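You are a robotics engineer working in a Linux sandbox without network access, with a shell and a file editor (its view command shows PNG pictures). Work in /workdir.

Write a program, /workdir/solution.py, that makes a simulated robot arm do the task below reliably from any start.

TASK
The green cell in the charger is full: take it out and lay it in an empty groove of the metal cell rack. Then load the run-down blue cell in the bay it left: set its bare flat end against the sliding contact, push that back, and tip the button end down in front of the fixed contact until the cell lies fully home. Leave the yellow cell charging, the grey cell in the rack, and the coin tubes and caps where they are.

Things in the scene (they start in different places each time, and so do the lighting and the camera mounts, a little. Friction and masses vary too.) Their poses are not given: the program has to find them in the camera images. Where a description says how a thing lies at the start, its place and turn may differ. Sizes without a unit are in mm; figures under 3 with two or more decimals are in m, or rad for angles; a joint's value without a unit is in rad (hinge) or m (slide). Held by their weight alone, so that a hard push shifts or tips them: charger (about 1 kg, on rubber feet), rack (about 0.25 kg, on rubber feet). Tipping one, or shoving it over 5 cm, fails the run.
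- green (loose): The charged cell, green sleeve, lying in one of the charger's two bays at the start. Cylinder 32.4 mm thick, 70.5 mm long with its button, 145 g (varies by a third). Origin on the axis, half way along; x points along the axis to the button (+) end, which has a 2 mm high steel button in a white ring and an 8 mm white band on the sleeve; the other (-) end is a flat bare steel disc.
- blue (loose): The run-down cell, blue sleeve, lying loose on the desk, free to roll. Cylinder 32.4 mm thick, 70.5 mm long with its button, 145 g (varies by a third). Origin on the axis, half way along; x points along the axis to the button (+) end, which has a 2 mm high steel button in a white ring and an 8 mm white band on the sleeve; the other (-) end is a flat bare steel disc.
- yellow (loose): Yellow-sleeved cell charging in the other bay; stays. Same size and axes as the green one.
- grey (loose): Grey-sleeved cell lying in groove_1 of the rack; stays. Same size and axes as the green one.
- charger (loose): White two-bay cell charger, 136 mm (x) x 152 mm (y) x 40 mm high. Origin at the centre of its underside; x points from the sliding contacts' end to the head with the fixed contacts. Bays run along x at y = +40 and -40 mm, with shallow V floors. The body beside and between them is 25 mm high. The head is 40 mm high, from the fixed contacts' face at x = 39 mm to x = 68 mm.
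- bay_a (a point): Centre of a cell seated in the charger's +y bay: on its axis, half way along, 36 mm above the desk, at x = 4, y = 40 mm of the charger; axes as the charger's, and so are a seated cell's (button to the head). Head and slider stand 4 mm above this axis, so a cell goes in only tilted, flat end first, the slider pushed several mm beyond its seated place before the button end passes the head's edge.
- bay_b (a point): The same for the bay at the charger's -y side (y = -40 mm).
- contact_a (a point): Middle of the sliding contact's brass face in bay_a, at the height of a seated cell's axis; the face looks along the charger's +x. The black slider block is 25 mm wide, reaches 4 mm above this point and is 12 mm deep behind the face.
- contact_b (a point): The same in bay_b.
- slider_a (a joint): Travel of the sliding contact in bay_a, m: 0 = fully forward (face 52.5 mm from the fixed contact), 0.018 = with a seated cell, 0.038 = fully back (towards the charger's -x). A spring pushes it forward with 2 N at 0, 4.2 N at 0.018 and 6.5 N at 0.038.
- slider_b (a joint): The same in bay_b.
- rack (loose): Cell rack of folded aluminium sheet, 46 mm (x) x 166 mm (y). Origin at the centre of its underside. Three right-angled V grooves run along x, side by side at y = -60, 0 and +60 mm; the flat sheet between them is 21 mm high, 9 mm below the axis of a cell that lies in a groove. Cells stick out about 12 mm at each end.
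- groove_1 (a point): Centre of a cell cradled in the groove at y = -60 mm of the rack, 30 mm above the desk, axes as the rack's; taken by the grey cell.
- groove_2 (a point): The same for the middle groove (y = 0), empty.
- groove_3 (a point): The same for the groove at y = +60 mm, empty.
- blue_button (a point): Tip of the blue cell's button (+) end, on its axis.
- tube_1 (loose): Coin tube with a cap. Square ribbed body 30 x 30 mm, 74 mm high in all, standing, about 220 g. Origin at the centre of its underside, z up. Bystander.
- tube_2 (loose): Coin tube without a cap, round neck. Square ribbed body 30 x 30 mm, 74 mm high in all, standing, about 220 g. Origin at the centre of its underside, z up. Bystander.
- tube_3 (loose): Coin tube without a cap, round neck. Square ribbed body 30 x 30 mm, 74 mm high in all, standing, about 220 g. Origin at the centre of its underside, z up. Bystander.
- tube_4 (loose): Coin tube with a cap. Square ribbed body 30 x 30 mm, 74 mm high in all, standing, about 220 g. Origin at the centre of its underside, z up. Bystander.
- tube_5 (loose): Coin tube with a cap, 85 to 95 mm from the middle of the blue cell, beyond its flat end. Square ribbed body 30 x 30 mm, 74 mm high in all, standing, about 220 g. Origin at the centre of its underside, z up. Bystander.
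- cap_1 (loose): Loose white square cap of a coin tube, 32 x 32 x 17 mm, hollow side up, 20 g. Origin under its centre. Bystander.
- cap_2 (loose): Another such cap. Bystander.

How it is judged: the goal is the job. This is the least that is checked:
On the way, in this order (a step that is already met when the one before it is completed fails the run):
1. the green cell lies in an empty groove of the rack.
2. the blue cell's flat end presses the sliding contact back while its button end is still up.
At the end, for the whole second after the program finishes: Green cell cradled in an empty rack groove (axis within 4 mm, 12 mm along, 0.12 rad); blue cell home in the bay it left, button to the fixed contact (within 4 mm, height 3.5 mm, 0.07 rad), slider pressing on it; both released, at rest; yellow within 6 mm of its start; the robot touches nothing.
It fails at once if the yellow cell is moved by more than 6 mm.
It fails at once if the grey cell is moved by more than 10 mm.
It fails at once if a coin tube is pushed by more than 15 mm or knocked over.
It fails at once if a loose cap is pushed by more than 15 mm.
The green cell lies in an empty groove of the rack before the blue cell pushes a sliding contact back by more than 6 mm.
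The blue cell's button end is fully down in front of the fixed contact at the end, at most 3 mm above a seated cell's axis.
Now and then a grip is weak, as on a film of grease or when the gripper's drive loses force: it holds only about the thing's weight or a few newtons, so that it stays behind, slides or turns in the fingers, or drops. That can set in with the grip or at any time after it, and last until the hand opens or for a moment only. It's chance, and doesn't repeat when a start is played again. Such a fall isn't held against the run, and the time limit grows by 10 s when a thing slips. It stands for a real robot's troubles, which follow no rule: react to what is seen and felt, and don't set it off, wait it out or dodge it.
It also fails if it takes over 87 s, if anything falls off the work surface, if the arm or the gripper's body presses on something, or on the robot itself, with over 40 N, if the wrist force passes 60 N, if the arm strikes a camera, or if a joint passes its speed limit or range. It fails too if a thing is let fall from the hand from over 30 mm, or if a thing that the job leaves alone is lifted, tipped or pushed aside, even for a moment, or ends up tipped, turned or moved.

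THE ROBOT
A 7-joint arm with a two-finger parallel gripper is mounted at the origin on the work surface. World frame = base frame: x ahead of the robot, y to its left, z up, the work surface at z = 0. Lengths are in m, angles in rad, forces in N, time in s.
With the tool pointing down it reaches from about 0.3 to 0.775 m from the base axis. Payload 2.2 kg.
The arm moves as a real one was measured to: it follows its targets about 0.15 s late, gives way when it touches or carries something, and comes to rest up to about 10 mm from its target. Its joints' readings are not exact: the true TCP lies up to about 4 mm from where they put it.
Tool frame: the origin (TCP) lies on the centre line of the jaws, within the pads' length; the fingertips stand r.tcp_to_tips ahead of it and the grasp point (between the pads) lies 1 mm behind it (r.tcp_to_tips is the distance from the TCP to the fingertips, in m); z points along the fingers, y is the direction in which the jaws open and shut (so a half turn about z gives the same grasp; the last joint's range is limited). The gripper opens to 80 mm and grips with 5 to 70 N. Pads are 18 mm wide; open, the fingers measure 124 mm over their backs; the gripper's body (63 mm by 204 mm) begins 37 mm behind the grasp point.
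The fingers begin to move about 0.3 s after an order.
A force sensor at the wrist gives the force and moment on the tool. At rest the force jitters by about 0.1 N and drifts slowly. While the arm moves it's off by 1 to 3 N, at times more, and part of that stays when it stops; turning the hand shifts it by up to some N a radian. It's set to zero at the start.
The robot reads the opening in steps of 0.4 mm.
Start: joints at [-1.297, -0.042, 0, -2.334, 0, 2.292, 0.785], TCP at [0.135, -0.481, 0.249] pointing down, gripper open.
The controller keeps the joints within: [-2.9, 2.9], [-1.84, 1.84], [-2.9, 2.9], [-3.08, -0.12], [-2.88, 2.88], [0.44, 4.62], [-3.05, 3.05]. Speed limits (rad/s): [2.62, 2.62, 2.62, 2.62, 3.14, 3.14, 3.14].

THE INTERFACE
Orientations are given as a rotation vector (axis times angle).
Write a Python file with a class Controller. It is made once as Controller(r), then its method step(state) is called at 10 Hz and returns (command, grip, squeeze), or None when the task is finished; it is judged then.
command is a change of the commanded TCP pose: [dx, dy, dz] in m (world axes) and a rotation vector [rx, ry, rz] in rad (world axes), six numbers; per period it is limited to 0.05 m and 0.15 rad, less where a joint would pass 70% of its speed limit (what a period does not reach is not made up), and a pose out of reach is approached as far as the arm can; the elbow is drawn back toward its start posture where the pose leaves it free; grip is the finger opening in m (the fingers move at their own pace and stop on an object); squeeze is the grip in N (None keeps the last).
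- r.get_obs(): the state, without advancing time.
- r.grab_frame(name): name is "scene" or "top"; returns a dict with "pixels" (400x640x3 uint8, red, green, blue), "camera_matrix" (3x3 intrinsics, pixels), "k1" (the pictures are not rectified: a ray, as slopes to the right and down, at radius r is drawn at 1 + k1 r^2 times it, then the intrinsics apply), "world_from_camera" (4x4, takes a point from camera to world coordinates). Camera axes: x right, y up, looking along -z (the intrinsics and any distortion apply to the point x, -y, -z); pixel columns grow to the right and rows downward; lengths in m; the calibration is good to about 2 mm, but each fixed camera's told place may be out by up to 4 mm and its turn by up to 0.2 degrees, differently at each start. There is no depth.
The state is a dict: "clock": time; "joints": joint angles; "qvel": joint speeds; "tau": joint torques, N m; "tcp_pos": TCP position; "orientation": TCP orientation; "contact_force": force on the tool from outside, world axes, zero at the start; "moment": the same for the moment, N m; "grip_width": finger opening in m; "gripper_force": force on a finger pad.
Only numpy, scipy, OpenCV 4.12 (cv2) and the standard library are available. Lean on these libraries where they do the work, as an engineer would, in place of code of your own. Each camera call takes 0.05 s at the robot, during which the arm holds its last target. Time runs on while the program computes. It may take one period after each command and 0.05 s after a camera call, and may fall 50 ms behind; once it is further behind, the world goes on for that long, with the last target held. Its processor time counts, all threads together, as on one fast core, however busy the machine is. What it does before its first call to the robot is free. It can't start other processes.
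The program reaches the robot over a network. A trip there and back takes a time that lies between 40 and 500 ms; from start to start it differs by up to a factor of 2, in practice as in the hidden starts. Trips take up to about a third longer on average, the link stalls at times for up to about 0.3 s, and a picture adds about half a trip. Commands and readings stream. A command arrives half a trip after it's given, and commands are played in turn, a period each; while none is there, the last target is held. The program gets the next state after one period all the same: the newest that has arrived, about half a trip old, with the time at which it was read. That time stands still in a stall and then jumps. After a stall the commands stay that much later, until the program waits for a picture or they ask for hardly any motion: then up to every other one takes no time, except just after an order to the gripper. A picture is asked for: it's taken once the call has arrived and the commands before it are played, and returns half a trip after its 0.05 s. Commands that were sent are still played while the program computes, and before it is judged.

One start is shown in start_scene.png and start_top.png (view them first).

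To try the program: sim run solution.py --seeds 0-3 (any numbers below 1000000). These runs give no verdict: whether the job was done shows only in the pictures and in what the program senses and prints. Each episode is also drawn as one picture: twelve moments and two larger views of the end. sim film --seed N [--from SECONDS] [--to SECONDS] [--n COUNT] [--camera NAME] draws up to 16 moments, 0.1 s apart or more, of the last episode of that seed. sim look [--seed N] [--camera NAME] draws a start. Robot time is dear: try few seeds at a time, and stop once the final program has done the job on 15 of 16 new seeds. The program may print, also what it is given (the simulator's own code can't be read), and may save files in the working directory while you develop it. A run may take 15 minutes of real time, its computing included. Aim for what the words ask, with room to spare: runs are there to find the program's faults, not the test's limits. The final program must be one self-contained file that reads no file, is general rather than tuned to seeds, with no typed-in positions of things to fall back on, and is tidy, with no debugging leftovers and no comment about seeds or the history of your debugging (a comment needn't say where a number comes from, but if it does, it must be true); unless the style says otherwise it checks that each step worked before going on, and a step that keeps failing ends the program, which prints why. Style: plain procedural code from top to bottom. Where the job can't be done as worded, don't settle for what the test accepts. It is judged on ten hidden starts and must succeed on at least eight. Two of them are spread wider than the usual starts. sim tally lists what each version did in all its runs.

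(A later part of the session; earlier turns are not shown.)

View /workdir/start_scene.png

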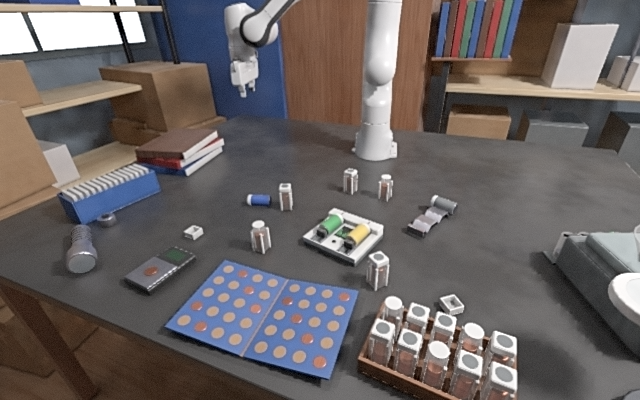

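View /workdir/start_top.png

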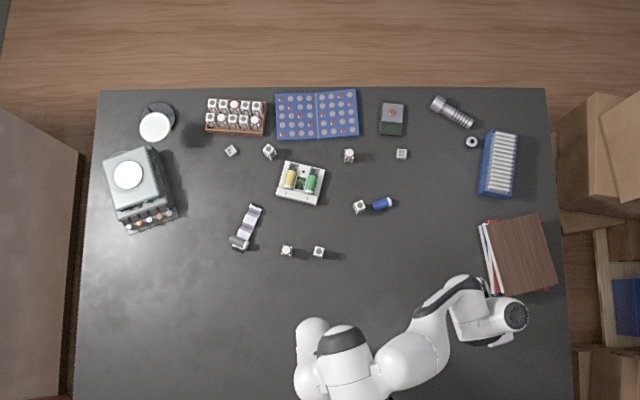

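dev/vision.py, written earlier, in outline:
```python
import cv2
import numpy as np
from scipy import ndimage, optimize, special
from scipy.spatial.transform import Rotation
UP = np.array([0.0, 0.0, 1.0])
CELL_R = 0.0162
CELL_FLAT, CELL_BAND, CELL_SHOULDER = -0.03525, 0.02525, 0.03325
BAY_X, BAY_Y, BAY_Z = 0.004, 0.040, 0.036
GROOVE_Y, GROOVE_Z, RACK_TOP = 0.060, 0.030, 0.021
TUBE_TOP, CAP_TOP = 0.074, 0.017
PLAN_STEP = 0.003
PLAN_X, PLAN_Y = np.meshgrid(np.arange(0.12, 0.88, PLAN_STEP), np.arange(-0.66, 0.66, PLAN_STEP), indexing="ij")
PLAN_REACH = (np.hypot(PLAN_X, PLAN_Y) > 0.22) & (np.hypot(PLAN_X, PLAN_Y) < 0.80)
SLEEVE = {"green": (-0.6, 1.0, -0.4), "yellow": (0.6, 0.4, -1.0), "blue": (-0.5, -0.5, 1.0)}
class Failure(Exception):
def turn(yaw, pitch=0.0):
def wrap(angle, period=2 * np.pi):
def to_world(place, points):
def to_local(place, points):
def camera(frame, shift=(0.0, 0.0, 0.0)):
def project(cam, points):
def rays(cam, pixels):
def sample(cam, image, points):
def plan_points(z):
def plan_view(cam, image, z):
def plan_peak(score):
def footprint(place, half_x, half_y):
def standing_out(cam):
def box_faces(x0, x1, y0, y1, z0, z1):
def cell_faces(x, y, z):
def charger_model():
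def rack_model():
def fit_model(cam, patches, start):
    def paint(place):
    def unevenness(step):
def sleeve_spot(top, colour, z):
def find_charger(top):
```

```bash
cd /workdir; cat > dev/exp1_body.py <<'E'
import pickle
LOG=[];PICS=[]
def hand(yaw,lean=0): return turn(yaw,lean)@np.diag([1.,-1,-1])
class Controller:
    def __init__(s,r):
        s.r=r; s.grip=0.056; s.sq=20; s.g=s.run(); s.tag=''
    def step(s,st):
        s.st=st
        try: c=next(s.g)
        except StopIteration:
            pickle.dump((LOG,PICS,s.ch),open('/workdir/data/exp1.pkl','wb')); return None
        LOG.append(dict(st,cmd=s.p.copy(),yaw=s.yaw,lean=s.lean,tag=s.tag))
        return c,s.grip,s.sq
    def to(s,p,yaw=None,lean=None):
        yaw=s.yaw if yaw is None else yaw; lean=s.lean if lean is None else lean
        c=np.r_[p-s.p,Rotation.from_matrix(hand(yaw,lean)@hand(s.yaw,s.lean).T).as_rotvec()]
        s.p,s.yaw,s.lean=np.array(p),yaw,lean; return c
    def move(s,p,T,yaw=None,lean=None):
        p0,y0,l0=s.p.copy(),s.yaw,s.lean
        yaw=s.yaw if yaw is None else yaw; lean=s.lean if lean is None else lean
        n=int(T*10)
        for i in range(1,n+1):
            u=(1-np.cos(np.pi*i/n))/2
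            yield s.to(p0+(p-p0)*u,y0+(yaw-y0)*u,l0+(lean-l0)*u)
    def wait(s,T):
        for i in range(int(T*10)): yield np.zeros(6)
    def pic(s):
        PICS.append((s.st,{n:s.r.grab_frame(n) for n in('scene','top')}))
    def touch(s,d,v,F,maxd):
        f0=s.st['contact_force'].copy(); n=0
        while -(s.st['contact_force']-f0)@d<F and n*v/10<maxd:
            n+=1; yield s.to(s.p+d*v/10)
    def run(s):
        top=camera(s.r.grab_frame('top')); ch,side=find_charger(top); s.ch=(ch,side)
        s.p=s.st['tcp_pos'].copy(); s.yaw=-1.297; s.lean=0
        W=lambda x,y,z: to_world(ch,[x,y+side*.04,z]); ax=turn(ch[2])[:,0]
        yaw=wrap(ch[2]-np.pi)
        s.tag='go'; yield from s.move(W(.004,0,.12),2.5,yaw); yield from s.wait(2)
        s.tag='down'; yield from s.move(W(.004,0,.06),1); yield from s.wait(1.5)
        s.tag='fix'; yield from s.move(s.p+W(.004,0,.06)-s.st['tcp_pos'],.3); yield from s.wait(1.5)
        s.tag='tz'; yield from s.touch(-UP,.012,4,.045); yield from s.wait(1.5)
        s.tag='up'; yield from s.move(s.p+UP*(s.st['tcp_pos'][2]-s.p[2]+.007),.5); yield from s.wait(1.5)
        s.pic()
        s.tag='tx'; yield from s.touch(ax,.010,3,.045); yield from s.wait(1.5)
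        s.tag='back'; yield from s.move(s.p-ax*.03,1); yield from s.wait(1.5)
        s.tag='close'; s.grip=0;s.sq=5; yield from s.wait(2.5)
        s.tag='sq'; s.sq=40; yield from s.wait(1.5)
        s.tag='pushback'; yield from s.move(s.p-ax*.010,1); yield from s.wait(1.5)
        s.tag='lift'; yield from s.move(s.p+UP*.012,1,lean=-.3); yield from s.move(s.p+UP*.07,1.5); yield from s.wait(1)
        s.pic()
        s.tag='tilt'; yield from s.move(s.p,1,lean=0); yield from s.wait(1); s.pic()
        s.tag='rot'; yield from s.move(s.p,1,yaw=yaw+.8); yield from s.wait(1); s.pic()
        s.tag='rot2'; yield from s.move(s.p,2,yaw=yaw-.8); yield from s.wait(1); s.pic()
E
cat dev/vision.py dev/exp1_body.py > dev/exp1.py; sim run dev/exp1.py --seeds 6
cat > dev/pl.py <<'E'
import sys,pickle; sys.path.insert(0,'/workdir/dev')
from vision import *
np.set_printoptions(precision=1,suppress=True,linewidth=170,floatmode='fixed',sign=' ')
LOG,PICS,(ch,side)=pickle.load(open('/workdir/data/exp1.pkl','rb'))
R=turn(ch[2])
for i,l in enumerate(LOG):
    if i%2 and l['tag'] not in('tz','tx'): continue
    E=Rotation.from_matrix(Rotation.from_rotvec(l['orientation']).as_matrix()@(turn(l['yaw'],l['lean'])@np.diag([1.,-1,-1])).T).as_rotvec()
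    print(i,'%.2f'%l['clock'],l['tag'],(to_local(ch,l['cmd'])-[0,side*.04,0])*1e3,(to_local(ch,l['tcp_pos'])-[0,side*.04,0])*1e3,E@R*57.3,'F',l['contact_force']@R,'%.1f %.1f'%(l['grip_width']*1e3,l['gripper_force']))
E
python3 dev/pl.py
```

```text
seed 6: ran (44.03 s, 0.05 s of it while the program computed)
  peaks (forces smoothed over 0.04 s; joint_speed as a share of its limit): {'wrist_N': 9.47, 'joint_speed': 0.37}
  printed:
    chg [np.float64(0.327), np.float64(0.192)]
seed 6 drawn, picture: /workdir/pics/film_19_6.png
1 run
0 0.00 go [ 402.4  588.2  247.8] [ 404.0  590.5  248.3] [-0.1 -0.1 -0.3] F [ 0.0  0.0  0.0] 80.5 0.0
2 0.42 go [ 390.0  569.8  243.8] [ 404.0  590.5  248.3] [-0.1 -0.1 -2.4] F [ 0.2 -0.2 -0.1] 80.5 0.0
4 0.62 go [ 365.8  534.1  236.0] [ 401.8  587.7  246.4] [-0.4 -0.2 -6.2] F [ 0.1  1.0  0.8] 80.5 0.0
6 0.82 go [ 331.5  483.5  225.0] [ 385.6  569.0  237.9] [-1.4 -0.9 -9.4] F [ 1.7  1.0  0.3] 66.5 0.0
8 0.95 go [ 289.2  421.0  211.5] [ 368.5  546.1  232.4] [ -1.8  -1.5 -13.7] F [ 1.1 -1.5 -1.4] 57.1 0.0
10 1.22 go [ 241.5  350.6  196.2] [ 326.9  484.5  220.9] [ -1.4  -2.0 -15.1] F [-3.4 -3.2 -0.5] 55.9 0.0
12 1.42 go [ 191.5  276.7  180.1] [ 326.1  476.3  221.5] [ -0.8  -1.8 -23.0] F [ 3.6  2.5  1.5] 55.9 0.0
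14 1.62 go [ 142.2  204.0  164.3] [ 281.5  417.0  205.6] [ -1.2  -2.1 -24.3] F [ 3.0  2.6  1.0] 55.9 0.0
16 1.81 go [  96.8  137.1  149.8] [ 234.1  341.6  192.8] [ -0.5  -2.0 -23.9] F [ 0.0 -1.1 -1.5] 55.9 0.0
18 2.02 go [  58.2   80.0  137.4] [ 191.6  264.4  184.1] [  0.4  -0.9 -21.9] F [ 0.9 -1.0 -1.5] 55.9 0.0
20 2.22 go [  28.7   36.5  127.9] [ 148.3  191.4  172.1] [  0.2  -0.1 -19.0] F [-0.9 -0.5 -2.6] 55.9 0.0
22 2.42 go [  10.3    9.3  122.0] [ 104.8  127.8  158.9] [  0.0   0.1 -14.5] F [-0.2 -1.2 -1.0] 55.9 0.0
24 2.61 go [   4.0    0.0  120.0] [  66.9   73.7  145.7] [-0.8  0.6 -9.4] F [ 0.7 -0.6  1.7] 55.9 0.0
26 2.82 go [   4.0    0.0  120.0] [  35.0   30.3  132.7] [-1.6  1.1 -4.3] F [ 1.3  1.2  1.3] 55.9 0.0
28 3.02 go [   4.0    0.0  120.0] [  16.1    6.0  124.7] [-1.6  0.8 -1.7] F [ 1.6 -0.1 -0.5] 55.9 0.0
30 3.22 go [   4.0    0.0  120.0] [  8.2  -0.8 121.1] [-1.1  0.6 -1.1] F [ 0.8 -0.1  0.7] 55.9 0.0
32 3.42 go [   4.0    0.0  120.0] [   6.3    2.0  120.1] [-0.4  0.7 -0.8] F [ 1.8  0.3  0.4] 55.9 0.0
34 3.61 go [   4.0    0.0  120.0] [   5.7    2.6  119.0] [ 0.0  0.8 -0.6] F [ 1.6  0.8  0.0] 55.9 0.0
36 3.82 go [   4.0    0.0  120.0] [   5.2    2.3  118.1] [ 0.1  0.7 -0.5] F [ 1.6  0.7  0.1] 55.9 0.0
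38 4.00 go [   4.0    0.0  120.0] [   4.8    2.3  117.5] [ 0.1  0.6 -0.5] F [ 1.6  0.3  0.1] 55.9 0.0
40 4.22 go [   4.0    0.0  120.0] [   4.4    2.1  116.8] [ 0.1  0.5 -0.5] F [ 1.5  0.5  0.1] 55.9 0.0
42 4.42 go [   4.0    0.0  120.0] [   4.1    2.1  116.2] [ 0.1  0.4 -0.5] F [ 1.6  0.4 -0.1] 55.9 0.0
44 4.62 go [   4.0    0.0  120.0] [   3.8    2.0  115.8] [ 0.2  0.3 -0.5] F [ 1.5  0.6  0.1] 55.9 0.0
46 4.82 down [   4.0    0.0  114.3] [   3.6    2.0  115.4] [ 0.2  0.3 -0.5] F [ 1.5  0.4  0.2] 55.9 0.0
48 5.02 down [  4.0   0.0  99.3] [   3.4    2.0  115.2] [ 0.2  0.3 -0.5] F [ 1.9  0.4  0.3] 55.9 0.0
50 5.22 down [  4.0   0.0  80.7] [   3.5    2.0  115.1] [ 0.2  0.2 -0.5] F [ 1.8  0.4 -0.3] 55.9 0.0
52 5.42 down [  4.0   0.0  65.7] [   4.4    2.6  113.7] [ 0.4  0.1 -0.5] F [ 1.3  0.9  0.2] 55.9 0.0
54 5.62 down [  4.0   0.0  60.0] [   9.2    3.7  101.8] [ 0.8 -0.9 -0.5] F [ 1.3 -0.5  1.3] 55.9 0.0
56 5.81 down [  4.0   0.0  60.0] [ 11.3   4.0  82.3] [ 0.8 -1.2 -0.5] F [ 2.5  0.7  0.6] 55.9 0.0
58 6.02 down [  4.0   0.0  60.0] [ 12.1   4.3  66.4] [ 0.7 -1.2 -0.5] F [ 2.0  1.1 -0.3] 55.9 0.0
60 6.22 down [  4.0   0.0  60.0] [ 11.0   4.0  62.1] [ 0.7 -1.1 -0.5] F [ 1.7  0.3 -0.0] 55.9 0.0
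62 6.42 down [  4.0   0.0  60.0] [ 10.1   3.7  62.6] [ 0.6 -1.0 -0.5] F [ 1.6  0.3  0.3] 55.9 0.0
64 6.62 down [  4.0   0.0  60.0] [ 10.2   3.7  62.4] [ 0.6 -1.0 -0.5] F [ 1.5  0.4 -0.0] 55.9 0.0
66 6.81 down [  4.0   0.0  60.0] [ 10.1   3.7  62.4] [ 0.6 -1.0 -0.5] F [ 1.5  0.5  0.1] 55.9 0.0
68 7.02 down [  4.0   0.0  60.0] [ 10.1   3.6  62.3] [ 0.6 -1.0 -0.5] F [ 1.7  0.4  0.1] 55.9 0.0
70 7.22 fix [ 2.5 -0.9 59.4] [ 10.1   3.6  62.2] [ 0.6 -1.1 -0.5] F [ 1.7  0.3  0.1] 55.9 0.0
72 7.42 fix [-2.1 -3.6 57.8] [ 10.0   3.6  62.2] [ 0.6 -1.1 -0.5] F [ 1.5  0.2  0.1] 55.9 0.0
74 7.62 fix [-2.1 -3.6 57.8] [ 10.0   3.6  62.1] [ 0.6 -1.1 -0.5] F [ 1.6  0.6  0.1] 55.9 0.0
76 7.82 fix [-2.1 -3.6 57.8] [  8.6   2.6  62.9] [ 0.6 -0.9 -0.5] F [ 1.6  0.7  0.1] 55.9 0.0
78 8.02 fix [-2.1 -3.6 57.8] [ 5.0 -0.1 62.0] [ 0.5 -0.7 -0.5] F [ 1.3  0.3 -0.2] 55.9 0.0
80 8.22 fix [-2.1 -3.6 57.8] [  4.2   0.1  60.6] [ 0.5 -0.7 -0.5] F [ 1.7  0.6  0.2] 55.9 0.0
82 8.42 fix [-2.1 -3.6 57.8] [  3.9   0.1  60.8] [ 0.5 -0.7 -0.5] F [ 1.5  0.5  0.1] 55.9 0.0
84 8.62 fix [-2.1 -3.6 57.8] [ 3.9 -0.0 60.8] [ 0.5 -0.7 -0.5] F [ 1.4  0.4  0.2] 55.9 0.0
86 8.81 fix [-2.1 -3.6 57.8] [ 3.9 -0.0 60.7] [ 0.5 -0.7 -0.5] F [ 1.8  0.4 -0.0] 55.9 0.0
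88 9.02 tz [-2.1 -3.6 56.6] [  3.9   0.0  60.7] [ 0.5 -0.7 -0.5] F [ 1.4  0.2  0.2] 55.9 0.0
89 9.12 tz [-2.1 -3.6 55.4] [ 3.9 -0.0 60.7] [ 0.5 -0.7 -0.5] F [ 1.4  0.4 -0.2] 55.9 0.0
90 9.22 tz [-2.1 -3.6 54.2] [ 3.9 -0.0 60.7] [ 0.5 -0.7 -0.5] F [ 1.5  0.4  0.1] 55.9 0.0
91 9.32 tz [-2.1 -3.6 53.0] [ 3.9 -0.0 60.7] [ 0.5 -0.7 -0.5] F [ 1.8  0.7  0.2] 55.9 0.0
92 9.42 tz [-2.1 -3.6 51.8] [ 3.9 -0.0 60.7] [ 0.5 -0.7 -0.5] F [ 1.5  0.5 -0.1] 55.9 0.0
93 9.52 tz [-2.1 -3.6 50.6] [ 3.9 -0.0 60.6] [ 0.5 -0.8 -0.5] F [ 1.6  0.7  0.1] 55.9 0.0
94 9.61 tz [-2.1 -3.6 49.4] [  4.2   0.0  60.1] [ 0.5 -0.8 -0.5] F [ 1.2  0.7  0.4] 55.9 0.0
95 9.72 tz [-2.1 -3.6 48.2] [  4.7   0.1  58.9] [ 0.5 -0.9 -0.5] F [ 1.6  0.6 -0.4] 55.9 0.0
96 9.82 tz [-2.1 -3.6 47.0] [  5.1   0.2  57.5] [ 0.6 -1.0 -0.5] F [ 1.7  0.4 -0.0] 55.9 0.0
97 9.92 tz [-2.1 -3.6 45.8] [  5.2   0.2  56.3] [ 0.6 -1.1 -0.5] F [ 1.8  0.2  0.2] 55.9 0.0
98 10.02 tz [-2.1 -3.6 44.6] [  5.2   0.2  55.1] [ 0.6 -1.1 -0.5] F [ 1.4  0.2  0.1] 55.9 0.0
99 10.10 tz [-2.1 -3.6 43.4] [  5.1   0.2  54.2] [ 0.6 -1.1 -0.5] F [ 1.5  0.1  0.5] 55.9 0.0
100 10.22 tz [-2.1 -3.6 42.2] [  5.1   0.2  52.8] [ 0.6 -1.1 -0.5] F [ 1.4  0.5  0.6] 55.9 0.0
101 10.30 tz [-2.1 -3.6 41.0] [  5.2   0.2  51.8] [ 0.6 -1.1 -0.5] F [ 1.3  0.8  0.1] 55.9 0.0
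102 10.41 tz [-2.1 -3.6 39.8] [  5.2   0.2  50.5] [ 0.6 -1.1 -0.5] F [ 2.0  0.6 -0.1] 55.9 0.0
103 10.52 tz [-2.1 -3.6 38.6] [  5.1   0.2  49.2] [ 0.6 -1.1 -0.5] F [ 1.3  0.1  0.3] 55.9 0.0
104 10.62 tz [-2.1 -3.6 37.4] [  5.1   0.2  48.0] [ 0.6 -1.1 -0.5] F [ 1.3  0.7  0.3] 55.9 0.0
105 10.72 tz [-2.1 -3.6 36.2] [  5.2   0.1  46.8] [ 0.6 -1.1 -0.5] F [ 1.4  0.9  0.1] 55.9 0.0
106 10.82 tz [-2.1 -3.6 35.0] [  5.1   0.1  45.7] [ 0.5 -1.1 -0.5] F [ 1.4  0.6  0.2] 55.9 0.0
107 10.92 tz [-2.1 -3.6 33.8] [  5.1   0.1  44.5] [ 0.5 -1.1 -0.5] F [ 1.7  0.3  0.3] 55.9 0.0
108 11.02 tz [-2.1 -3.6 32.6] [  5.2   0.1  43.3] [ 0.5 -1.1 -0.5] F [ 1.9  0.4  0.3] 55.9 0.0
109 11.12 tz [-2.1 -3.6 31.4] [  5.2   0.1  42.1] [ 0.5 -1.1 -0.5] F [ 1.4  0.3  0.4] 55.9 0.0
110 11.22 tz [-2.1 -3.6 30.2] [  5.2   0.1  40.9] [ 0.5 -1.1 -0.5] F [ 1.2  0.3  0.5] 55.9 0.0
111 11.31 tz [-2.1 -3.6 29.0] [  5.1   0.1  39.8] [ 0.5 -1.1 -0.5] F [ 1.0  0.6 -0.0] 55.9 0.0
112 11.42 tz [-2.1 -3.6 27.8] [  5.2   0.1  38.5] [ 0.5 -1.2 -0.5] F [ 1.6  0.2  0.0] 55.9 0.0
113 11.51 tz [-2.1 -3.6 26.6] [  5.2   0.1  37.4] [ 0.5 -1.2 -0.5] F [ 1.5  0.6  0.4] 55.9 0.0
114 11.61 tz [-2.1 -3.6 25.4] [  5.1   0.1  36.3] [ 0.5 -1.2 -0.5] F [ 1.4  0.2  0.5] 55.9 0.0
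115 11.72 tz [-2.1 -3.6 24.2] [  5.0   0.0  35.6] [ 0.5 -1.1 -0.4] F [ 3.4  0.9  4.1] 55.9 2.0
116 11.82 tz [-2.1 -3.6 23.0] [  5.0   0.1  35.6] [ 0.5 -1.2 -0.4] F [ 3.1  1.1  3.0] 55.9 1.6
117 11.92 tz [-2.1 -3.6 23.0] [  5.1   0.1  35.5] [ 0.5 -1.2 -0.4] F [ 3.0  1.1  4.5] 55.9 2.1
118 12.02 tz [-2.1 -3.6 23.0] [  5.1   0.1  35.5] [ 0.5 -1.2 -0.4] F [ 3.4  1.1  5.4] 55.9 2.6
119 12.10 tz [-2.1 -3.6 23.0] [  5.1   0.1  35.4] [ 0.5 -1.2 -0.4] F [ 3.7  1.0  6.1] 55.9 3.0
120 12.22 tz [-2.1 -3.6 23.0] [  5.1   0.1  35.4] [ 0.4 -1.2 -0.4] F [ 3.8  1.4  7.7] 55.9 3.7
121 12.22 tz [-2.1 -3.6 23.0] [  5.1   0.1  35.4] [ 0.4 -1.2 -0.4] F [ 3.9  1.3  7.8] 55.9 3.8
122 12.42 tz [-2.1 -3.6 23.0] [  5.1   0.1  35.3] [ 0.4 -1.2 -0.4] F [ 4.3  1.5  9.0] 55.9 4.3
123 12.52 tz [-2.1 -3.6 23.0] [  5.1   0.1  35.3] [ 0.4 -1.2 -0.4] F [ 4.4  1.6  8.9] 55.9 4.3
124 12.62 tz [-2.1 -3.6 23.0] [  5.1   0.1  35.3] [ 0.4 -1.2 -0.4] F [ 4.2  1.9  9.1] 55.9 4.3
125 12.71 tz [-2.1 -3.6 23.0] [  5.1   0.1  35.3] [ 0.4 -1.2 -0.4] F [ 4.2  1.5  9.1] 55.9 4.4
126 12.82 tz [-2.1 -3.6 23.0] [  5.1   0.1  35.3] [ 0.4 -1.2 -0.4] F [ 4.2  1.4  9.1] 55.9 4.4
127 12.92 tz [-2.1 -3.6 23.0] [  5.1   0.1  35.3] [ 0.4 -1.2 -0.3] F [ 4.2  1.7  9.0] 55.9 4.4
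128 13.01 tz [-2.1 -3.6 23.0] [  5.1   0.1  35.3] [ 0.4 -1.2 -0.3] F [ 4.5  1.5  9.0] 55.9 4.4
129 13.12 tz [-2.1 -3.6 23.0] [  5.1   0.1  35.3] [ 0.4 -1.2 -0.3] F [ 4.1  2.0  9.1] 55.9 4.4
130 13.22 tz [-2.1 -3.6 23.0] [  5.1   0.1  35.3] [ 0.4 -1.2 -0.3] F [ 4.2  1.3  9.2] 55.9 4.4
131 13.32 tz [-2.1 -3.6 23.0] [  5.1   0.1  35.3] [ 0.4 -1.2 -0.3] F [ 4.4  1.6  9.1] 55.9 4.5
132 13.42 up [-2.1 -3.6 24.8] [  5.1   0.1  35.3] [ 0.4 -1.2 -0.3] F [ 4.3  1.5  9.2] 55.9 4.5
134 13.62 up [-2.1 -3.6 35.6] [  5.1   0.1  35.3] [ 0.4 -1.2 -0.3] F [ 4.4  1.6  9.3] 55.9 4.5
136 13.82 up [-2.1 -3.6 42.3] [  5.0   0.0  35.4] [ 0.4 -1.2 -0.3] F [ 5.8  1.6  8.2] 55.9 3.9
138 14.02 up [-2.1 -3.6 42.3] [ 3.2 -0.3 36.7] [ 0.4 -1.0 -0.2] F [ 1.8  0.8 -0.7] 55.9 0.0
140 14.22 up [-2.1 -3.6 42.3] [-0.6 -1.2 39.4] [ 0.3 -0.5 -0.2] F [ 1.4  0.2  0.6] 55.9 0.0
142 14.42 up [-2.1 -3.6 42.3] [-0.7 -1.2 39.4] [ 0.3 -0.5 -0.2] F [ 1.7  0.3 -0.1] 55.9 0.0
144 14.62 up [-2.1 -3.6 42.3] [-0.7 -1.2 39.4] [ 0.3 -0.5 -0.2] F [ 1.9  0.4 -0.1] 55.9 0.0
146 14.82 up [-2.1 -3.6 42.3] [-0.7 -1.2 39.4] [ 0.3 -0.5 -0.2] F [ 1.9  0.5  0.1] 55.9 0.0
148 15.02 up [-2.1 -3.6 42.3] [-0.7 -1.2 39.4] [ 0.3 -0.5 -0.2] F [ 1.7  0.3  0.1] 55.9 0.0
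150 15.22 up [-2.1 -3.6 42.3] [-0.7 -1.2 39.4] [ 0.3 -0.5 -0.3] F [ 1.3  0.5  0.1] 55.9 0.0
152 15.42 tx [-1.1 -3.6 42.3] [-0.7 -1.2 39.4] [ 0.3 -0.5 -0.3] F [ 1.6  0.3  0.2] 55.9 0.0
153 15.98 tx [-0.1 -3.6 42.3] [-0.7 -1.2 39.4] [ 0.3 -0.5 -0.3] F [ 1.5  0.4 -0.2] 55.9 0.0
154 16.08 tx [ 0.9 -3.6 42.3] [-0.7 -1.2 39.4] [ 0.3 -0.5 -0.3] F [ 1.5  0.4  0.2] 55.9 0.0
155 16.18 tx [ 1.9 -3.6 42.3] [-0.7 -1.2 39.4] [ 0.3 -0.5 -0.3] F [ 1.4  0.4  0.1] 55.9 0.0
156 16.28 tx [ 2.9 -3.6 42.3] [-0.6 -1.4 39.4] [ 0.3 -0.5 -0.2] F [ 1.5  0.5  0.0] 55.9 0.0
157 16.38 tx [ 3.9 -3.6 42.3] [-0.6 -1.7 39.4] [ 0.3 -0.5 -0.2] F [ 1.5  0.4  0.2] 55.9 0.0
158 16.48 tx [ 4.9 -3.6 42.3] [-0.2 -1.9 39.2] [ 0.3 -0.5 -0.2] F [ 1.6  0.2  0.1] 55.9 0.0
159 16.58 tx [ 5.9 -3.6 42.3] [ 0.5 -2.0 38.7] [ 0.3 -0.6 -0.2] F [ 1.4  0.2 -0.1] 55.9 0.0
160 16.68 tx [ 6.9 -3.6 42.3] [ 1.4 -2.0 38.1] [ 0.3 -0.7 -0.2] F [ 1.4  0.2  0.2] 55.9 0.0
161 16.78 tx [ 7.9 -3.6 42.3] [ 2.3 -2.0 37.7] [ 0.4 -0.8 -0.2] F [ 1.2  0.6 -0.2] 55.9 0.0
162 16.88 tx [ 8.9 -3.6 42.3] [ 3.2 -2.0 37.6] [ 0.4 -0.9 -0.1] F [ 1.5  0.5  0.2] 55.9 0.0
163 16.98 tx [ 9.9 -3.6 42.3] [ 4.2 -2.0 37.7] [ 0.4 -0.9 -0.1] F [ 1.4  0.7 -0.1] 55.9 0.0
164 17.05 tx [10.9 -3.6 42.3] [ 5.0 -2.0 37.8] [ 0.4 -1.0 -0.1] F [ 1.7  0.8  0.1] 55.9 0.0
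165 17.05 tx [11.9 -3.6 42.3] [ 5.0 -2.0 37.8] [ 0.4 -1.0 -0.1] F [ 1.7  0.8  0.1] 55.9 0.0
166 17.28 tx [12.9 -3.6 42.3] [ 7.7 -2.0 38.0] [ 0.4 -1.2 -0.1] F [ 2.0  0.6  0.1] 55.9 0.0
167 17.38 tx [13.9 -3.6 42.3] [ 8.7 -1.9 38.1] [ 0.4 -1.2 -0.1] F [ 1.6  0.1 -0.0] 55.9 0.0
168 17.48 tx [14.9 -3.6 42.3] [ 9.3 -1.9 38.1] [ 0.5 -1.3 -0.1] F [ 1.4  0.1 -0.3] 55.9 0.0
169 17.58 tx [15.9 -3.6 42.3] [10.3 -1.8 38.1] [ 0.5 -1.3 -0.0] F [ 1.2  0.5 -0.3] 55.9 0.0
170 17.68 tx [16.9 -3.6 42.3] [11.3 -1.9 38.0] [ 0.5 -1.3 -0.0] F [ 1.8 -0.0 -0.7] 55.9 0.0
171 17.78 tx [17.9 -3.6 42.3] [12.3 -1.9 37.9] [ 0.5 -1.3 -0.0] F [ 1.2  0.1  0.3] 55.9 0.0
172 17.88 tx [18.9 -3.6 42.3] [13.2 -1.9 38.0] [ 0.5 -1.3  0.0] F [ 1.0  0.3  0.1] 55.9 0.0
173 17.98 tx [19.9 -3.6 42.3] [14.3 -1.9 38.0] [ 0.5 -1.3  0.0] F [ 1.6  0.3  0.2] 55.9 0.0
174 18.08 tx [20.9 -3.6 42.3] [15.3 -1.9 38.0] [ 0.4 -1.3  0.0] F [ 1.6  0.6  0.1] 55.9 0.0
175 18.18 tx [21.9 -3.6 42.3] [16.3 -1.9 38.0] [ 0.4 -1.3  0.1] F [ 1.0  0.6  0.0] 55.9 0.0
176 18.28 tx [22.9 -3.6 42.3] [17.3 -1.9 38.0] [ 0.4 -1.3  0.1] F [ 1.3  0.5 -0.0] 55.9 0.0
177 18.38 tx [23.9 -3.6 42.3] [18.2 -1.9 38.0] [ 0.4 -1.3  0.1] F [ 1.7  0.5  0.0] 55.9 0.0
178 18.48 tx [24.9 -3.6 42.3] [19.3 -1.8 38.0] [ 0.4 -1.3  0.1] F [ 1.5  0.6 -0.1] 55.9 0.0
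179 18.58 tx [25.9 -3.6 42.3] [20.3 -1.8 38.0] [ 0.4 -1.3  0.1] F [ 1.5  0.3  0.4] 55.9 0.0
180 18.68 tx [26.9 -3.6 42.3] [21.3 -1.9 38.0] [ 0.4 -1.3  0.1] F [ 1.3  0.8  0.4] 55.9 0.0
181 18.78 tx [27.9 -3.6 42.3] [22.3 -1.8 37.9] [ 0.4 -1.3  0.2] F [ 1.2  0.4  0.4] 55.9 0.0
182 18.88 tx [28.9 -3.6 42.3] [23.3 -1.8 37.9] [ 0.4 -1.3  0.2] F [ 1.7  0.8 -0.2] 55.9 0.0
183 18.97 tx [29.9 -3.6 42.3] [24.2 -1.8 37.9] [ 0.4 -1.3  0.2] F [ 1.7  0.3  0.1] 55.9 0.0
184 19.08 tx [30.9 -3.6 42.3] [25.3 -1.8 37.9] [ 0.4 -1.3  0.2] F [ 1.8  0.6  0.5] 55.9 0.0
185 19.18 tx [31.9 -3.6 42.3] [26.3 -1.8 37.9] [ 0.4 -1.3  0.2] F [ 1.9  0.2  0.3] 55.9 0.0
186 19.28 tx [32.9 -3.6 42.3] [27.3 -1.8 37.9] [ 0.4 -1.3  0.2] F [ 1.4  0.3  0.0] 55.9 0.0
187 19.38 tx [33.9 -3.6 42.3] [28.3 -1.8 37.9] [ 0.4 -1.3  0.3] F [ 1.1  0.4 -0.0] 55.9 0.0
188 19.48 tx [34.9 -3.6 42.3] [28.7 -1.8 38.0] [ 0.4 -1.2  0.3] F [ 0.2  0.2 -0.5] 55.9 0.7
189 19.58 tx [35.9 -3.6 42.3] [28.7 -1.8 38.0] [ 0.4 -1.1  0.3] F [-0.6  0.7 -0.4] 55.9 1.0
190 19.68 tx [35.9 -3.6 42.3] [28.8 -1.8 38.0] [ 0.4 -1.0  0.3] F [-1.4  0.4 -0.5] 55.9 1.3
191 19.78 tx [35.9 -3.6 42.3] [28.8 -1.8 38.0] [ 0.3 -0.8  0.3] F [-2.2  0.4 -1.0] 55.9 1.7
192 19.88 tx [35.9 -3.6 42.3] [28.8 -1.8 38.1] [ 0.3 -0.7  0.3] F [-2.6  0.5 -1.0] 55.9 2.0
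193 19.98 tx [35.9 -3.6 42.3] [29.0 -1.8 38.1] [ 0.3 -0.6  0.3] F [-2.6  0.3 -0.6] 55.9 2.1
194 20.08 tx [35.9 -3.6 42.3] [29.3 -1.8 38.1] [ 0.3 -0.6  0.3] F [-2.7  0.2 -1.2] 55.9 2.1
195 20.15 tx [35.9 -3.6 42.3] [29.4 -1.8 38.1] [ 0.3 -0.6  0.3] F [-2.8  0.1 -1.0] 55.9 2.1
196 20.15 tx [35.9 -3.6 42.3] [29.4 -1.8 38.1] [ 0.3 -0.6  0.3] F [-2.8  0.1 -1.0] 55.9 2.1
197 20.38 tx [35.9 -3.6 42.3] [29.5 -1.8 38.1] [ 0.3 -0.6  0.3] F [-2.8  0.5 -1.2] 55.9 2.1
198 20.48 tx [35.9 -3.6 42.3] [29.5 -1.8 38.1] [ 0.3 -0.6  0.3] F [-2.8  0.3 -1.1] 55.9 2.1
199 20.58 tx [35.9 -3.6 42.3] [29.5 -1.8 38.1] [ 0.3 -0.6  0.3] F [-2.6  0.2 -0.9] 55.9 2.1
200 20.68 tx [35.9 -3.6 42.3] [29.5 -1.8 38.1] [ 0.3 -0.6  0.3] F [-2.8  0.1 -1.2] 55.9 2.1
201 20.78 tx [35.9 -3.6 42.3] [29.5 -1.8 38.1] [ 0.3 -0.6  0.3] F [-2.7  0.3 -0.7] 55.9 2.1
202 20.88 tx [35.9 -3.6 42.3] [29.5 -1.8 38.1] [ 0.3 -0.6  0.3] F [-2.8  0.4 -1.1] 55.9 2.1
203 20.98 tx [35.9 -3.6 42.3] [29.5 -1.8 38.1] [ 0.3 -0.6  0.3] F [-2.8  0.5 -1.3] 55.9 2.1
204 21.08 tx [35.9 -3.6 42.3] [29.5 -1.8 38.1] [ 0.3 -0.6  0.3] F [-2.6  0.3 -1.2] 55.9 2.1
206 21.27 back [33.1 -3.6 42.3] [29.5 -1.8 38.1] [ 0.3 -0.6  0.3] F [-2.7  0.4 -1.2] 55.9 2.1
208 21.48 back [25.6 -3.6 42.3] [29.5 -1.8 38.1] [ 0.3 -0.6  0.3] F [-2.5  0.2 -1.0] 55.9 2.0
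210 21.68 back [16.3 -3.6 42.3] [29.4 -1.8 38.2] [ 0.3 -0.5  0.3] F [-1.1 -0.5 -1.4] 55.9 1.2
212 21.88 back [ 8.8 -3.6 42.3] [26.9 -1.2 39.6] [ 0.3 -0.3  0.2] F [ 1.5  0.2  0.7] 55.9 0.0
214 22.08 back [ 5.9 -3.6 42.3] [18.5 -0.8 45.0] [ 0.2  0.6  0.0] F [ 1.8  0.2  0.1] 55.9 0.0
216 22.28 back [ 5.9 -3.6 42.3] [12.4 -0.8 46.6] [ 0.2  0.9 -0.1] F [ 1.6  0.4  0.0] 55.9 0.0
218 22.48 back [ 5.9 -3.6 42.3] [ 9.4 -1.0 45.0] [ 0.2  0.9 -0.1] F [ 1.5  0.2 -0.3] 55.9 0.0
220 22.68 back [ 5.9 -3.6 42.3] [ 9.0 -1.1 44.7] [ 0.2  0.9 -0.1] F [ 1.8  0.4 -0.4] 55.9 0.0
222 22.88 back [ 5.9 -3.6 42.3] [ 8.9 -1.1 44.7] [ 0.2  0.8 -0.1] F [ 1.8  0.6  0.1] 55.9 0.0
224 23.07 back [ 5.9 -3.6 42.3] [ 8.9 -1.1 44.7] [ 0.2  0.8 -0.1] F [ 1.7  0.7 -0.3] 55.9 0.0
226 23.28 back [ 5.9 -3.6 42.3] [ 8.9 -1.1 44.7] [ 0.2  0.8 -0.1] F [ 1.6  0.6 -0.0] 55.9 0.0
228 23.48 back [ 5.9 -3.6 42.3] [ 9.0 -1.1 44.7] [ 0.2  0.8 -0.1] F [ 1.5  0.1 -0.2] 55.9 0.0
230 23.68 close [ 5.9 -3.6 42.3] [ 8.9 -1.1 44.7] [ 0.2  0.8 -0.1] F [ 1.4  0.4 -0.1] 55.9 0.0
232 23.88 close [ 5.9 -3.6 42.3] [ 8.9 -1.1 44.7] [ 0.2  0.8 -0.1] F [ 1.8  0.3 -0.0] 55.9 0.0
234 24.08 close [ 5.9 -3.6 42.3] [ 8.9 -1.1 44.7] [ 0.2  0.8 -0.1] F [ 1.6  0.3 -0.1] 55.9 0.0
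236 24.28 close [ 5.9 -3.6 42.3] [ 8.9 -1.1 44.7] [ 0.2  0.8 -0.1] F [ 1.4  0.6 -0.1] 43.5 0.0
238 24.48 close [ 5.9 -3.6 42.3] [ 8.9 -1.1 44.7] [ 0.2  0.8 -0.1] F [ 1.5  0.5  0.1] 32.1 5.0
240 24.68 close [ 5.9 -3.6 42.3] [ 8.9 -1.0 44.7] [ 0.2  0.8 -0.1] F [ 1.9  0.1  0.1] 32.1 5.0
242 24.88 close [ 5.9 -3.6 42.3] [ 8.9 -1.1 44.7] [ 0.2  0.8 -0.1] F [ 1.6  0.4  0.1] 32.1 5.0
244 25.08 close [ 5.9 -3.6 42.3] [ 8.9 -1.1 44.7] [ 0.2  0.8 -0.1] F [ 1.7  0.4  0.0] 32.1 5.0
246 25.28 close [ 5.9 -3.6 42.3] [ 8.9 -1.1 44.7] [ 0.2  0.8 -0.1] F [ 1.7  0.7  0.1] 32.1 5.0
248 25.48 close [ 5.9 -3.6 42.3] [ 8.9 -1.1 44.7] [ 0.2  0.8 -0.1] F [ 1.9  0.4  0.3] 32.1 5.0
250 25.68 close [ 5.9 -3.6 42.3] [ 8.9 -1.1 44.7] [ 0.2  0.8 -0.1] F [ 1.8  0.5  0.3] 32.1 5.0
252 25.88 close [ 5.9 -3.6 42.3] [ 8.9 -1.1 44.7] [ 0.2  0.8 -0.1] F [ 1.8  0.5  0.3] 32.1 5.0
254 26.01 close [ 5.9 -3.6 42.3] [ 8.9 -1.1 44.7] [ 0.2  0.8 -0.1] F [ 1.8  0.1  0.0] 32.1 5.0
256 26.28 sq [ 5.9 -3.6 42.3] [ 8.9 -1.0 44.7] [ 0.2  0.8 -0.1] F [ 1.9  0.3  0.1] 32.1 5.0
258 26.48 sq [ 5.9 -3.6 42.3] [ 9.0 -1.0 44.7] [ 0.2  0.8 -0.1] F [ 1.9  0.6  0.5] 31.8 40.0
260 26.68 sq [ 5.9 -3.6 42.3] [ 8.9 -1.0 44.7] [ 0.2  0.8 -0.1] F [ 1.8  0.5  0.4] 31.8 40.0
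262 26.88 sq [ 5.9 -3.6 42.3] [ 9.0 -1.1 44.7] [ 0.2  0.8 -0.1] F [ 1.8  0.7  0.3] 31.8 40.0
264 27.08 sq [ 5.9 -3.6 42.3] [ 8.9 -1.0 44.7] [ 0.2  0.8 -0.1] F [ 1.8  0.5  0.6] 31.8 40.0
266 27.28 sq [ 5.9 -3.6 42.3] [ 8.9 -1.0 44.7] [ 0.2  0.8 -0.1] F [ 1.9  0.5  0.6] 31.8 40.0
268 27.48 sq [ 5.9 -3.6 42.3] [ 8.9 -1.0 44.7] [ 0.2  0.8 -0.1] F [ 1.9  0.6  0.4] 31.8 40.0
270 27.68 pushback [ 5.7 -3.6 42.3] [ 8.9 -1.1 44.7] [ 0.2  0.8 -0.1] F [ 1.8  0.8  0.5] 31.8 40.0
272 27.88 pushback [ 3.9 -3.6 42.3] [ 8.9 -1.1 44.7] [ 0.2  0.8 -0.1] F [ 1.9  0.4  0.6] 31.8 40.0
274 28.08 pushback [ 0.9 -3.6 42.3] [ 8.9 -1.1 44.8] [ 0.2  0.8 -0.1] F [ 1.7  0.2 -0.0] 31.8 40.0
276 28.27 pushback [-2.0 -3.6 42.3] [ 8.9 -1.1 44.8] [ 0.2  0.7 -0.1] F [ 3.3  0.4  0.3] 31.8 40.0
278 28.48 pushback [-3.8 -3.6 42.3] [ 8.7 -1.0 44.8] [ 0.3  0.4 -0.1] F [ 5.3 -0.0  0.8] 31.8 40.0
280 28.68 pushback [-4.1 -3.6 42.3] [ 8.2 -1.1 44.9] [ 0.4  0.1 -0.2] F [ 6.4  0.8  0.4] 31.8 40.0
282 28.88 pushback [-4.1 -3.6 42.3] [ 6.4 -1.1 44.9] [ 0.4  0.0 -0.2] F [ 6.7  0.8  1.0] 31.8 40.0
284 29.07 pushback [-4.1 -3.6 42.3] [ 5.8 -1.1 44.9] [ 0.4  0.0 -0.2] F [ 6.9  0.7  1.4] 31.8 40.0
286 29.28 pushback [-4.1 -3.6 42.3] [ 5.8 -1.1 44.9] [ 0.4  0.0 -0.2] F [ 6.8  0.6  1.1] 31.8 40.0
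288 29.48 pushback [-4.1 -3.6 42.3] [ 5.8 -1.1 44.9] [ 0.4 -0.0 -0.2] F [ 6.7  0.8  1.3] 31.8 40.0
290 29.68 pushback [-4.1 -3.6 42.3] [ 5.8 -1.1 44.9] [ 0.4  0.0 -0.2] F [ 6.9  0.8  1.2] 31.8 40.0
292 29.88 pushback [-4.1 -3.6 42.3] [ 5.8 -1.1 44.9] [ 0.4 -0.0 -0.2] F [ 6.8  0.6  1.1] 31.8 40.0
294 30.08 pushback [-4.1 -3.6 42.3] [ 5.8 -1.1 44.9] [ 0.4 -0.0 -0.2] F [ 6.4  0.7  1.1] 31.8 40.0
296 30.28 lift [-4.1 -3.6 43.5] [ 5.8 -1.1 44.9] [ 0.4  1.6 -0.2] F [ 6.4  0.5  1.3] 31.8 40.0
298 30.48 lift [-4.1 -3.6 46.5] [ 5.8 -1.1 44.9] [ 0.4  5.9 -0.2] F [ 6.7  0.8  1.1] 31.8 40.0
300 30.68 lift [-4.1 -3.6 50.2] [ 5.7 -1.1 45.6] [ 0.6 10.4 -0.2] F [ 6.4 -1.1  0.1] 31.8 40.0
302 30.84 lift [-4.1 -3.6 53.2] [ 5.8 -1.2 47.6] [ 0.9 12.2 -0.2] F [ 5.2 -0.4 -1.1] 31.8 40.0
304 31.08 lift [-4.1 -3.6 54.3] [ 5.8 -0.2 52.2] [ 1.4  8.1 -0.2] F [ 5.7 -0.3 -0.2] 31.8 40.0
306 31.28 lift [-4.1 -3.6 57.3] [  5.0   0.4  55.5] [ 1.6  3.6 -0.2] F [ 6.1 -0.9  0.6] 31.8 40.0
308 31.48 lift [-4.1 -3.6 65.9] [  4.2   0.3  56.9] [ 1.6  1.1 -0.2] F [ 6.5  0.4  1.4] 31.8 40.0
310 31.68 lift [-4.1 -3.6 78.5] [  3.6   0.3  57.7] [ 1.6  0.5 -0.2] F [ 5.8  0.0 -0.3] 31.8 40.0
312 31.88 lift [-4.1 -3.6 93.0] [  2.0   0.2  60.5] [ 1.7  0.4 -0.2] F [ 5.9  0.2 -0.0] 31.8 40.0
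314 32.08 lift [ -4.1  -3.6 106.8] [-1.5 -0.3 68.5] [ 1.7  0.3 -0.2] F [ 5.0 -0.0  0.0] 31.8 40.0
316 32.28 lift [ -4.1  -3.6 117.6] [-5.1 -0.8 84.0] [ 1.5  0.8 -0.2] F [ 2.2  1.2 -1.0] 31.8 40.0
318 32.48 lift [ -4.1  -3.6 123.6] [-7.7 -0.5 99.2] [ 1.5  1.1 -0.3] F [ 1.6  0.3 -0.7] 31.8 40.0
320 32.68 lift [ -4.1  -3.6 124.3] [ -7.5  -0.5 110.1] [ 1.5  1.1 -0.2] F [ 1.2  0.4 -1.6] 31.8 40.0
322 32.88 lift [ -4.1  -3.6 124.3] [ -7.3  -0.5 117.1] [ 1.5  1.1 -0.2] F [ 1.8 -0.2 -1.1] 31.8 40.0
324 33.08 lift [ -4.1  -3.6 124.3] [ -7.1  -0.4 118.5] [ 1.5  1.0 -0.2] F [ 1.7  0.4 -1.2] 31.8 40.0
326 33.28 lift [ -4.1  -3.6 124.3] [ -7.0  -0.4 118.5] [ 1.5  1.0 -0.2] F [ 1.6  0.2 -1.0] 31.8 40.0
328 33.47 lift [ -4.1  -3.6 124.3] [ -7.0  -0.4 118.5] [ 1.5  1.0 -0.2] F [ 1.6  0.4 -0.9] 31.8 40.0
330 33.68 tilt [ -4.1  -3.6 124.3] [ -7.0  -0.4 118.5] [ 1.5  0.6 -0.2] F [ 1.8  0.3 -1.3] 31.8 40.0
332 34.42 tilt [ -4.1  -3.6 124.3] [ -7.0  -0.4 118.5] [ 1.5 -2.5 -0.3] F [ 1.6  0.6 -1.0] 31.8 40.0
334 34.62 tilt [ -4.1  -3.6 124.3] [ -7.0  -0.4 118.6] [ 1.5 -7.6 -0.3] F [ 1.5  0.4 -0.9] 31.8 40.0
336 34.81 tilt [ -4.1  -3.6 124.3] [ -8.2  -1.0 119.1] [  1.1 -11.1  -0.4] F [ 1.2  0.8 -1.0] 31.8 40.0
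338 35.02 tilt [ -4.1  -3.6 124.3] [ -9.1  -1.9 118.1] [ 0.3 -9.7 -0.4] F [ 1.3  0.3 -0.6] 31.8 40.0
340 35.22 tilt [ -4.1  -3.6 124.3] [ -7.5  -3.3 118.3] [-0.4 -5.6 -0.3] F [ 1.1 -0.2 -1.1] 31.8 40.0
342 35.42 tilt [ -4.1  -3.6 124.3] [ -5.4  -3.7 118.7] [-0.7 -2.6  0.2] F [ 1.6  0.4 -1.3] 31.8 40.0
344 35.62 tilt [ -4.1  -3.6 124.3] [ -4.3  -3.4 119.4] [-0.8 -1.8  0.2] F [ 1.3  0.4 -1.4] 31.8 40.0
346 35.82 tilt [ -4.1  -3.6 124.3] [ -4.4  -3.4 119.5] [-0.8 -1.7  0.2] F [ 1.4  0.4 -1.5] 31.8 40.0
348 36.02 tilt [ -4.1  -3.6 124.3] [ -4.4  -3.4 119.5] [-0.8 -1.7  0.2] F [ 1.5  0.5 -1.2] 31.8 40.0
350 36.22 rot [ -4.1  -3.6 124.3] [ -4.4  -3.4 119.5] [-0.8 -1.7 -0.9] F [ 1.4  0.4 -1.2] 31.8 40.0
352 36.91 rot [ -4.1  -3.6 124.3] [ -4.4  -3.4 119.5] [-0.6 -1.8 -9.2] F [ 1.6  0.4 -1.4] 31.8 40.0
354 37.11 rot [ -4.1  -3.6 124.3] [ -4.5  -2.9 119.5] [ -0.2  -1.7 -21.8] F [ 1.8  0.9 -0.8] 31.8 40.0
356 37.31 rot [ -4.1  -3.6 124.3] [ -4.5  -2.9 119.5] [  0.4  -1.5 -28.0] F [ 2.1  1.1 -1.4] 31.8 40.0
358 37.51 rot [ -4.1  -3.6 124.3] [ -4.2  -4.0 119.6] [  0.6  -1.4 -23.9] F [ 2.1  1.2 -0.6] 31.8 40.0
360 37.71 rot [ -4.1  -3.6 124.3] [ -4.4  -2.8 119.8] [  0.4  -1.4 -12.7] F [ 1.9  1.6 -0.9] 31.8 40.0
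362 37.90 rot [ -4.1  -3.6 124.3] [ -4.4  -2.9 120.1] [ 0.2 -1.4 -4.5] F [ 1.7  1.6 -1.8] 31.8 40.0
364 38.11 rot [ -4.1  -3.6 124.3] [ -4.4  -3.1 120.2] [ 0.1 -1.4 -1.7] F [ 1.6  1.3 -1.1] 31.8 40.0
366 38.30 rot [ -4.1  -3.6 124.3] [ -4.4  -3.1 120.2] [ 0.1 -1.4 -1.2] F [ 1.8  1.2 -1.2] 31.8 40.0
368 38.51 rot [ -4.1  -3.6 124.3] [ -4.4  -3.1 120.1] [ 0.1 -1.4 -1.0] F [ 1.8  1.4 -1.3] 31.8 40.0
370 38.70 rot2 [ -4.1  -3.6 124.3] [ -4.4  -3.1 120.1] [ 0.1 -1.4 -0.4] F [ 1.8  1.5 -1.4] 31.8 40.0
372 39.39 rot2 [ -4.1  -3.6 124.3] [ -4.5  -2.6 120.1] [ 0.1 -1.4  4.2] F [ 1.7  1.4 -1.3] 31.8 40.0
374 39.59 rot2 [ -4.1  -3.6 124.3] [ -4.7  -1.8 120.0] [ 0.1 -1.4 12.5] F [ 2.0  1.2 -1.3] 31.8 40.0
376 39.79 rot2 [ -4.1  -3.6 124.3] [ -4.9  -0.7 119.7] [ 0.2 -1.4 21.0] F [ 1.9  0.9 -1.4] 31.8 40.0
378 39.98 rot2 [ -4.1  -3.6 124.3] [ -4.8  -1.1 119.3] [ 0.1 -1.4 27.3] F [ 0.7  1.5 -1.3] 31.8 40.0
380 40.19 rot2 [ -4.1  -3.6 124.3] [ -4.7  -1.0 119.0] [ 0.1 -1.5 30.2] F [ 2.3  1.1  0.3] 31.8 40.0
382 40.38 rot2 [ -4.1  -3.6 124.3] [ -4.7  -1.0 119.1] [ 0.1 -1.5 31.2] F [ 2.6  1.0 -2.3] 31.8 40.0
384 40.59 rot2 [ -4.1  -3.6 124.3] [ -4.9  -1.1 119.6] [ 0.2 -1.4 28.2] F [ 1.5  0.1 -0.9] 31.8 40.0
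386 40.75 rot2 [ -4.1  -3.6 124.3] [ -4.8  -1.1 119.8] [ 0.2 -1.4 25.7] F [ 2.0 -0.1 -1.9] 31.8 40.0
388 40.99 rot2 [ -4.1  -3.6 124.3] [ -4.5  -1.0 120.2] [ 0.4 -1.3 15.7] F [-0.2  0.5 -0.3] 31.8 40.0
390 41.19 rot2 [ -4.1  -3.6 124.3] [ -4.4  -1.0 120.4] [ 0.5 -1.2  7.6] F [ 0.4 -0.8 -1.2] 31.8 40.0
392 41.39 rot2 [ -4.1  -3.6 124.3] [ -4.3  -1.0 120.4] [ 0.5 -1.2  2.7] F [ 0.5 -0.2 -1.2] 31.8 40.0
394 41.59 rot2 [ -4.1  -3.6 124.3] [ -4.3  -1.0 120.4] [ 0.6 -1.2  1.2] F [ 0.7 -0.3 -1.5] 31.8 40.0
396 41.79 rot2 [ -4.1  -3.6 124.3] [ -4.3  -1.0 120.4] [ 0.6 -1.2  0.9] F [ 0.4  0.2 -1.0] 31.8 40.0
398 41.99 rot2 [ -4.1  -3.6 124.3] [ -4.3  -1.1 120.4] [ 0.6 -1.2  0.7] F [ 0.7  0.2 -1.6] 31.8 40.0
```

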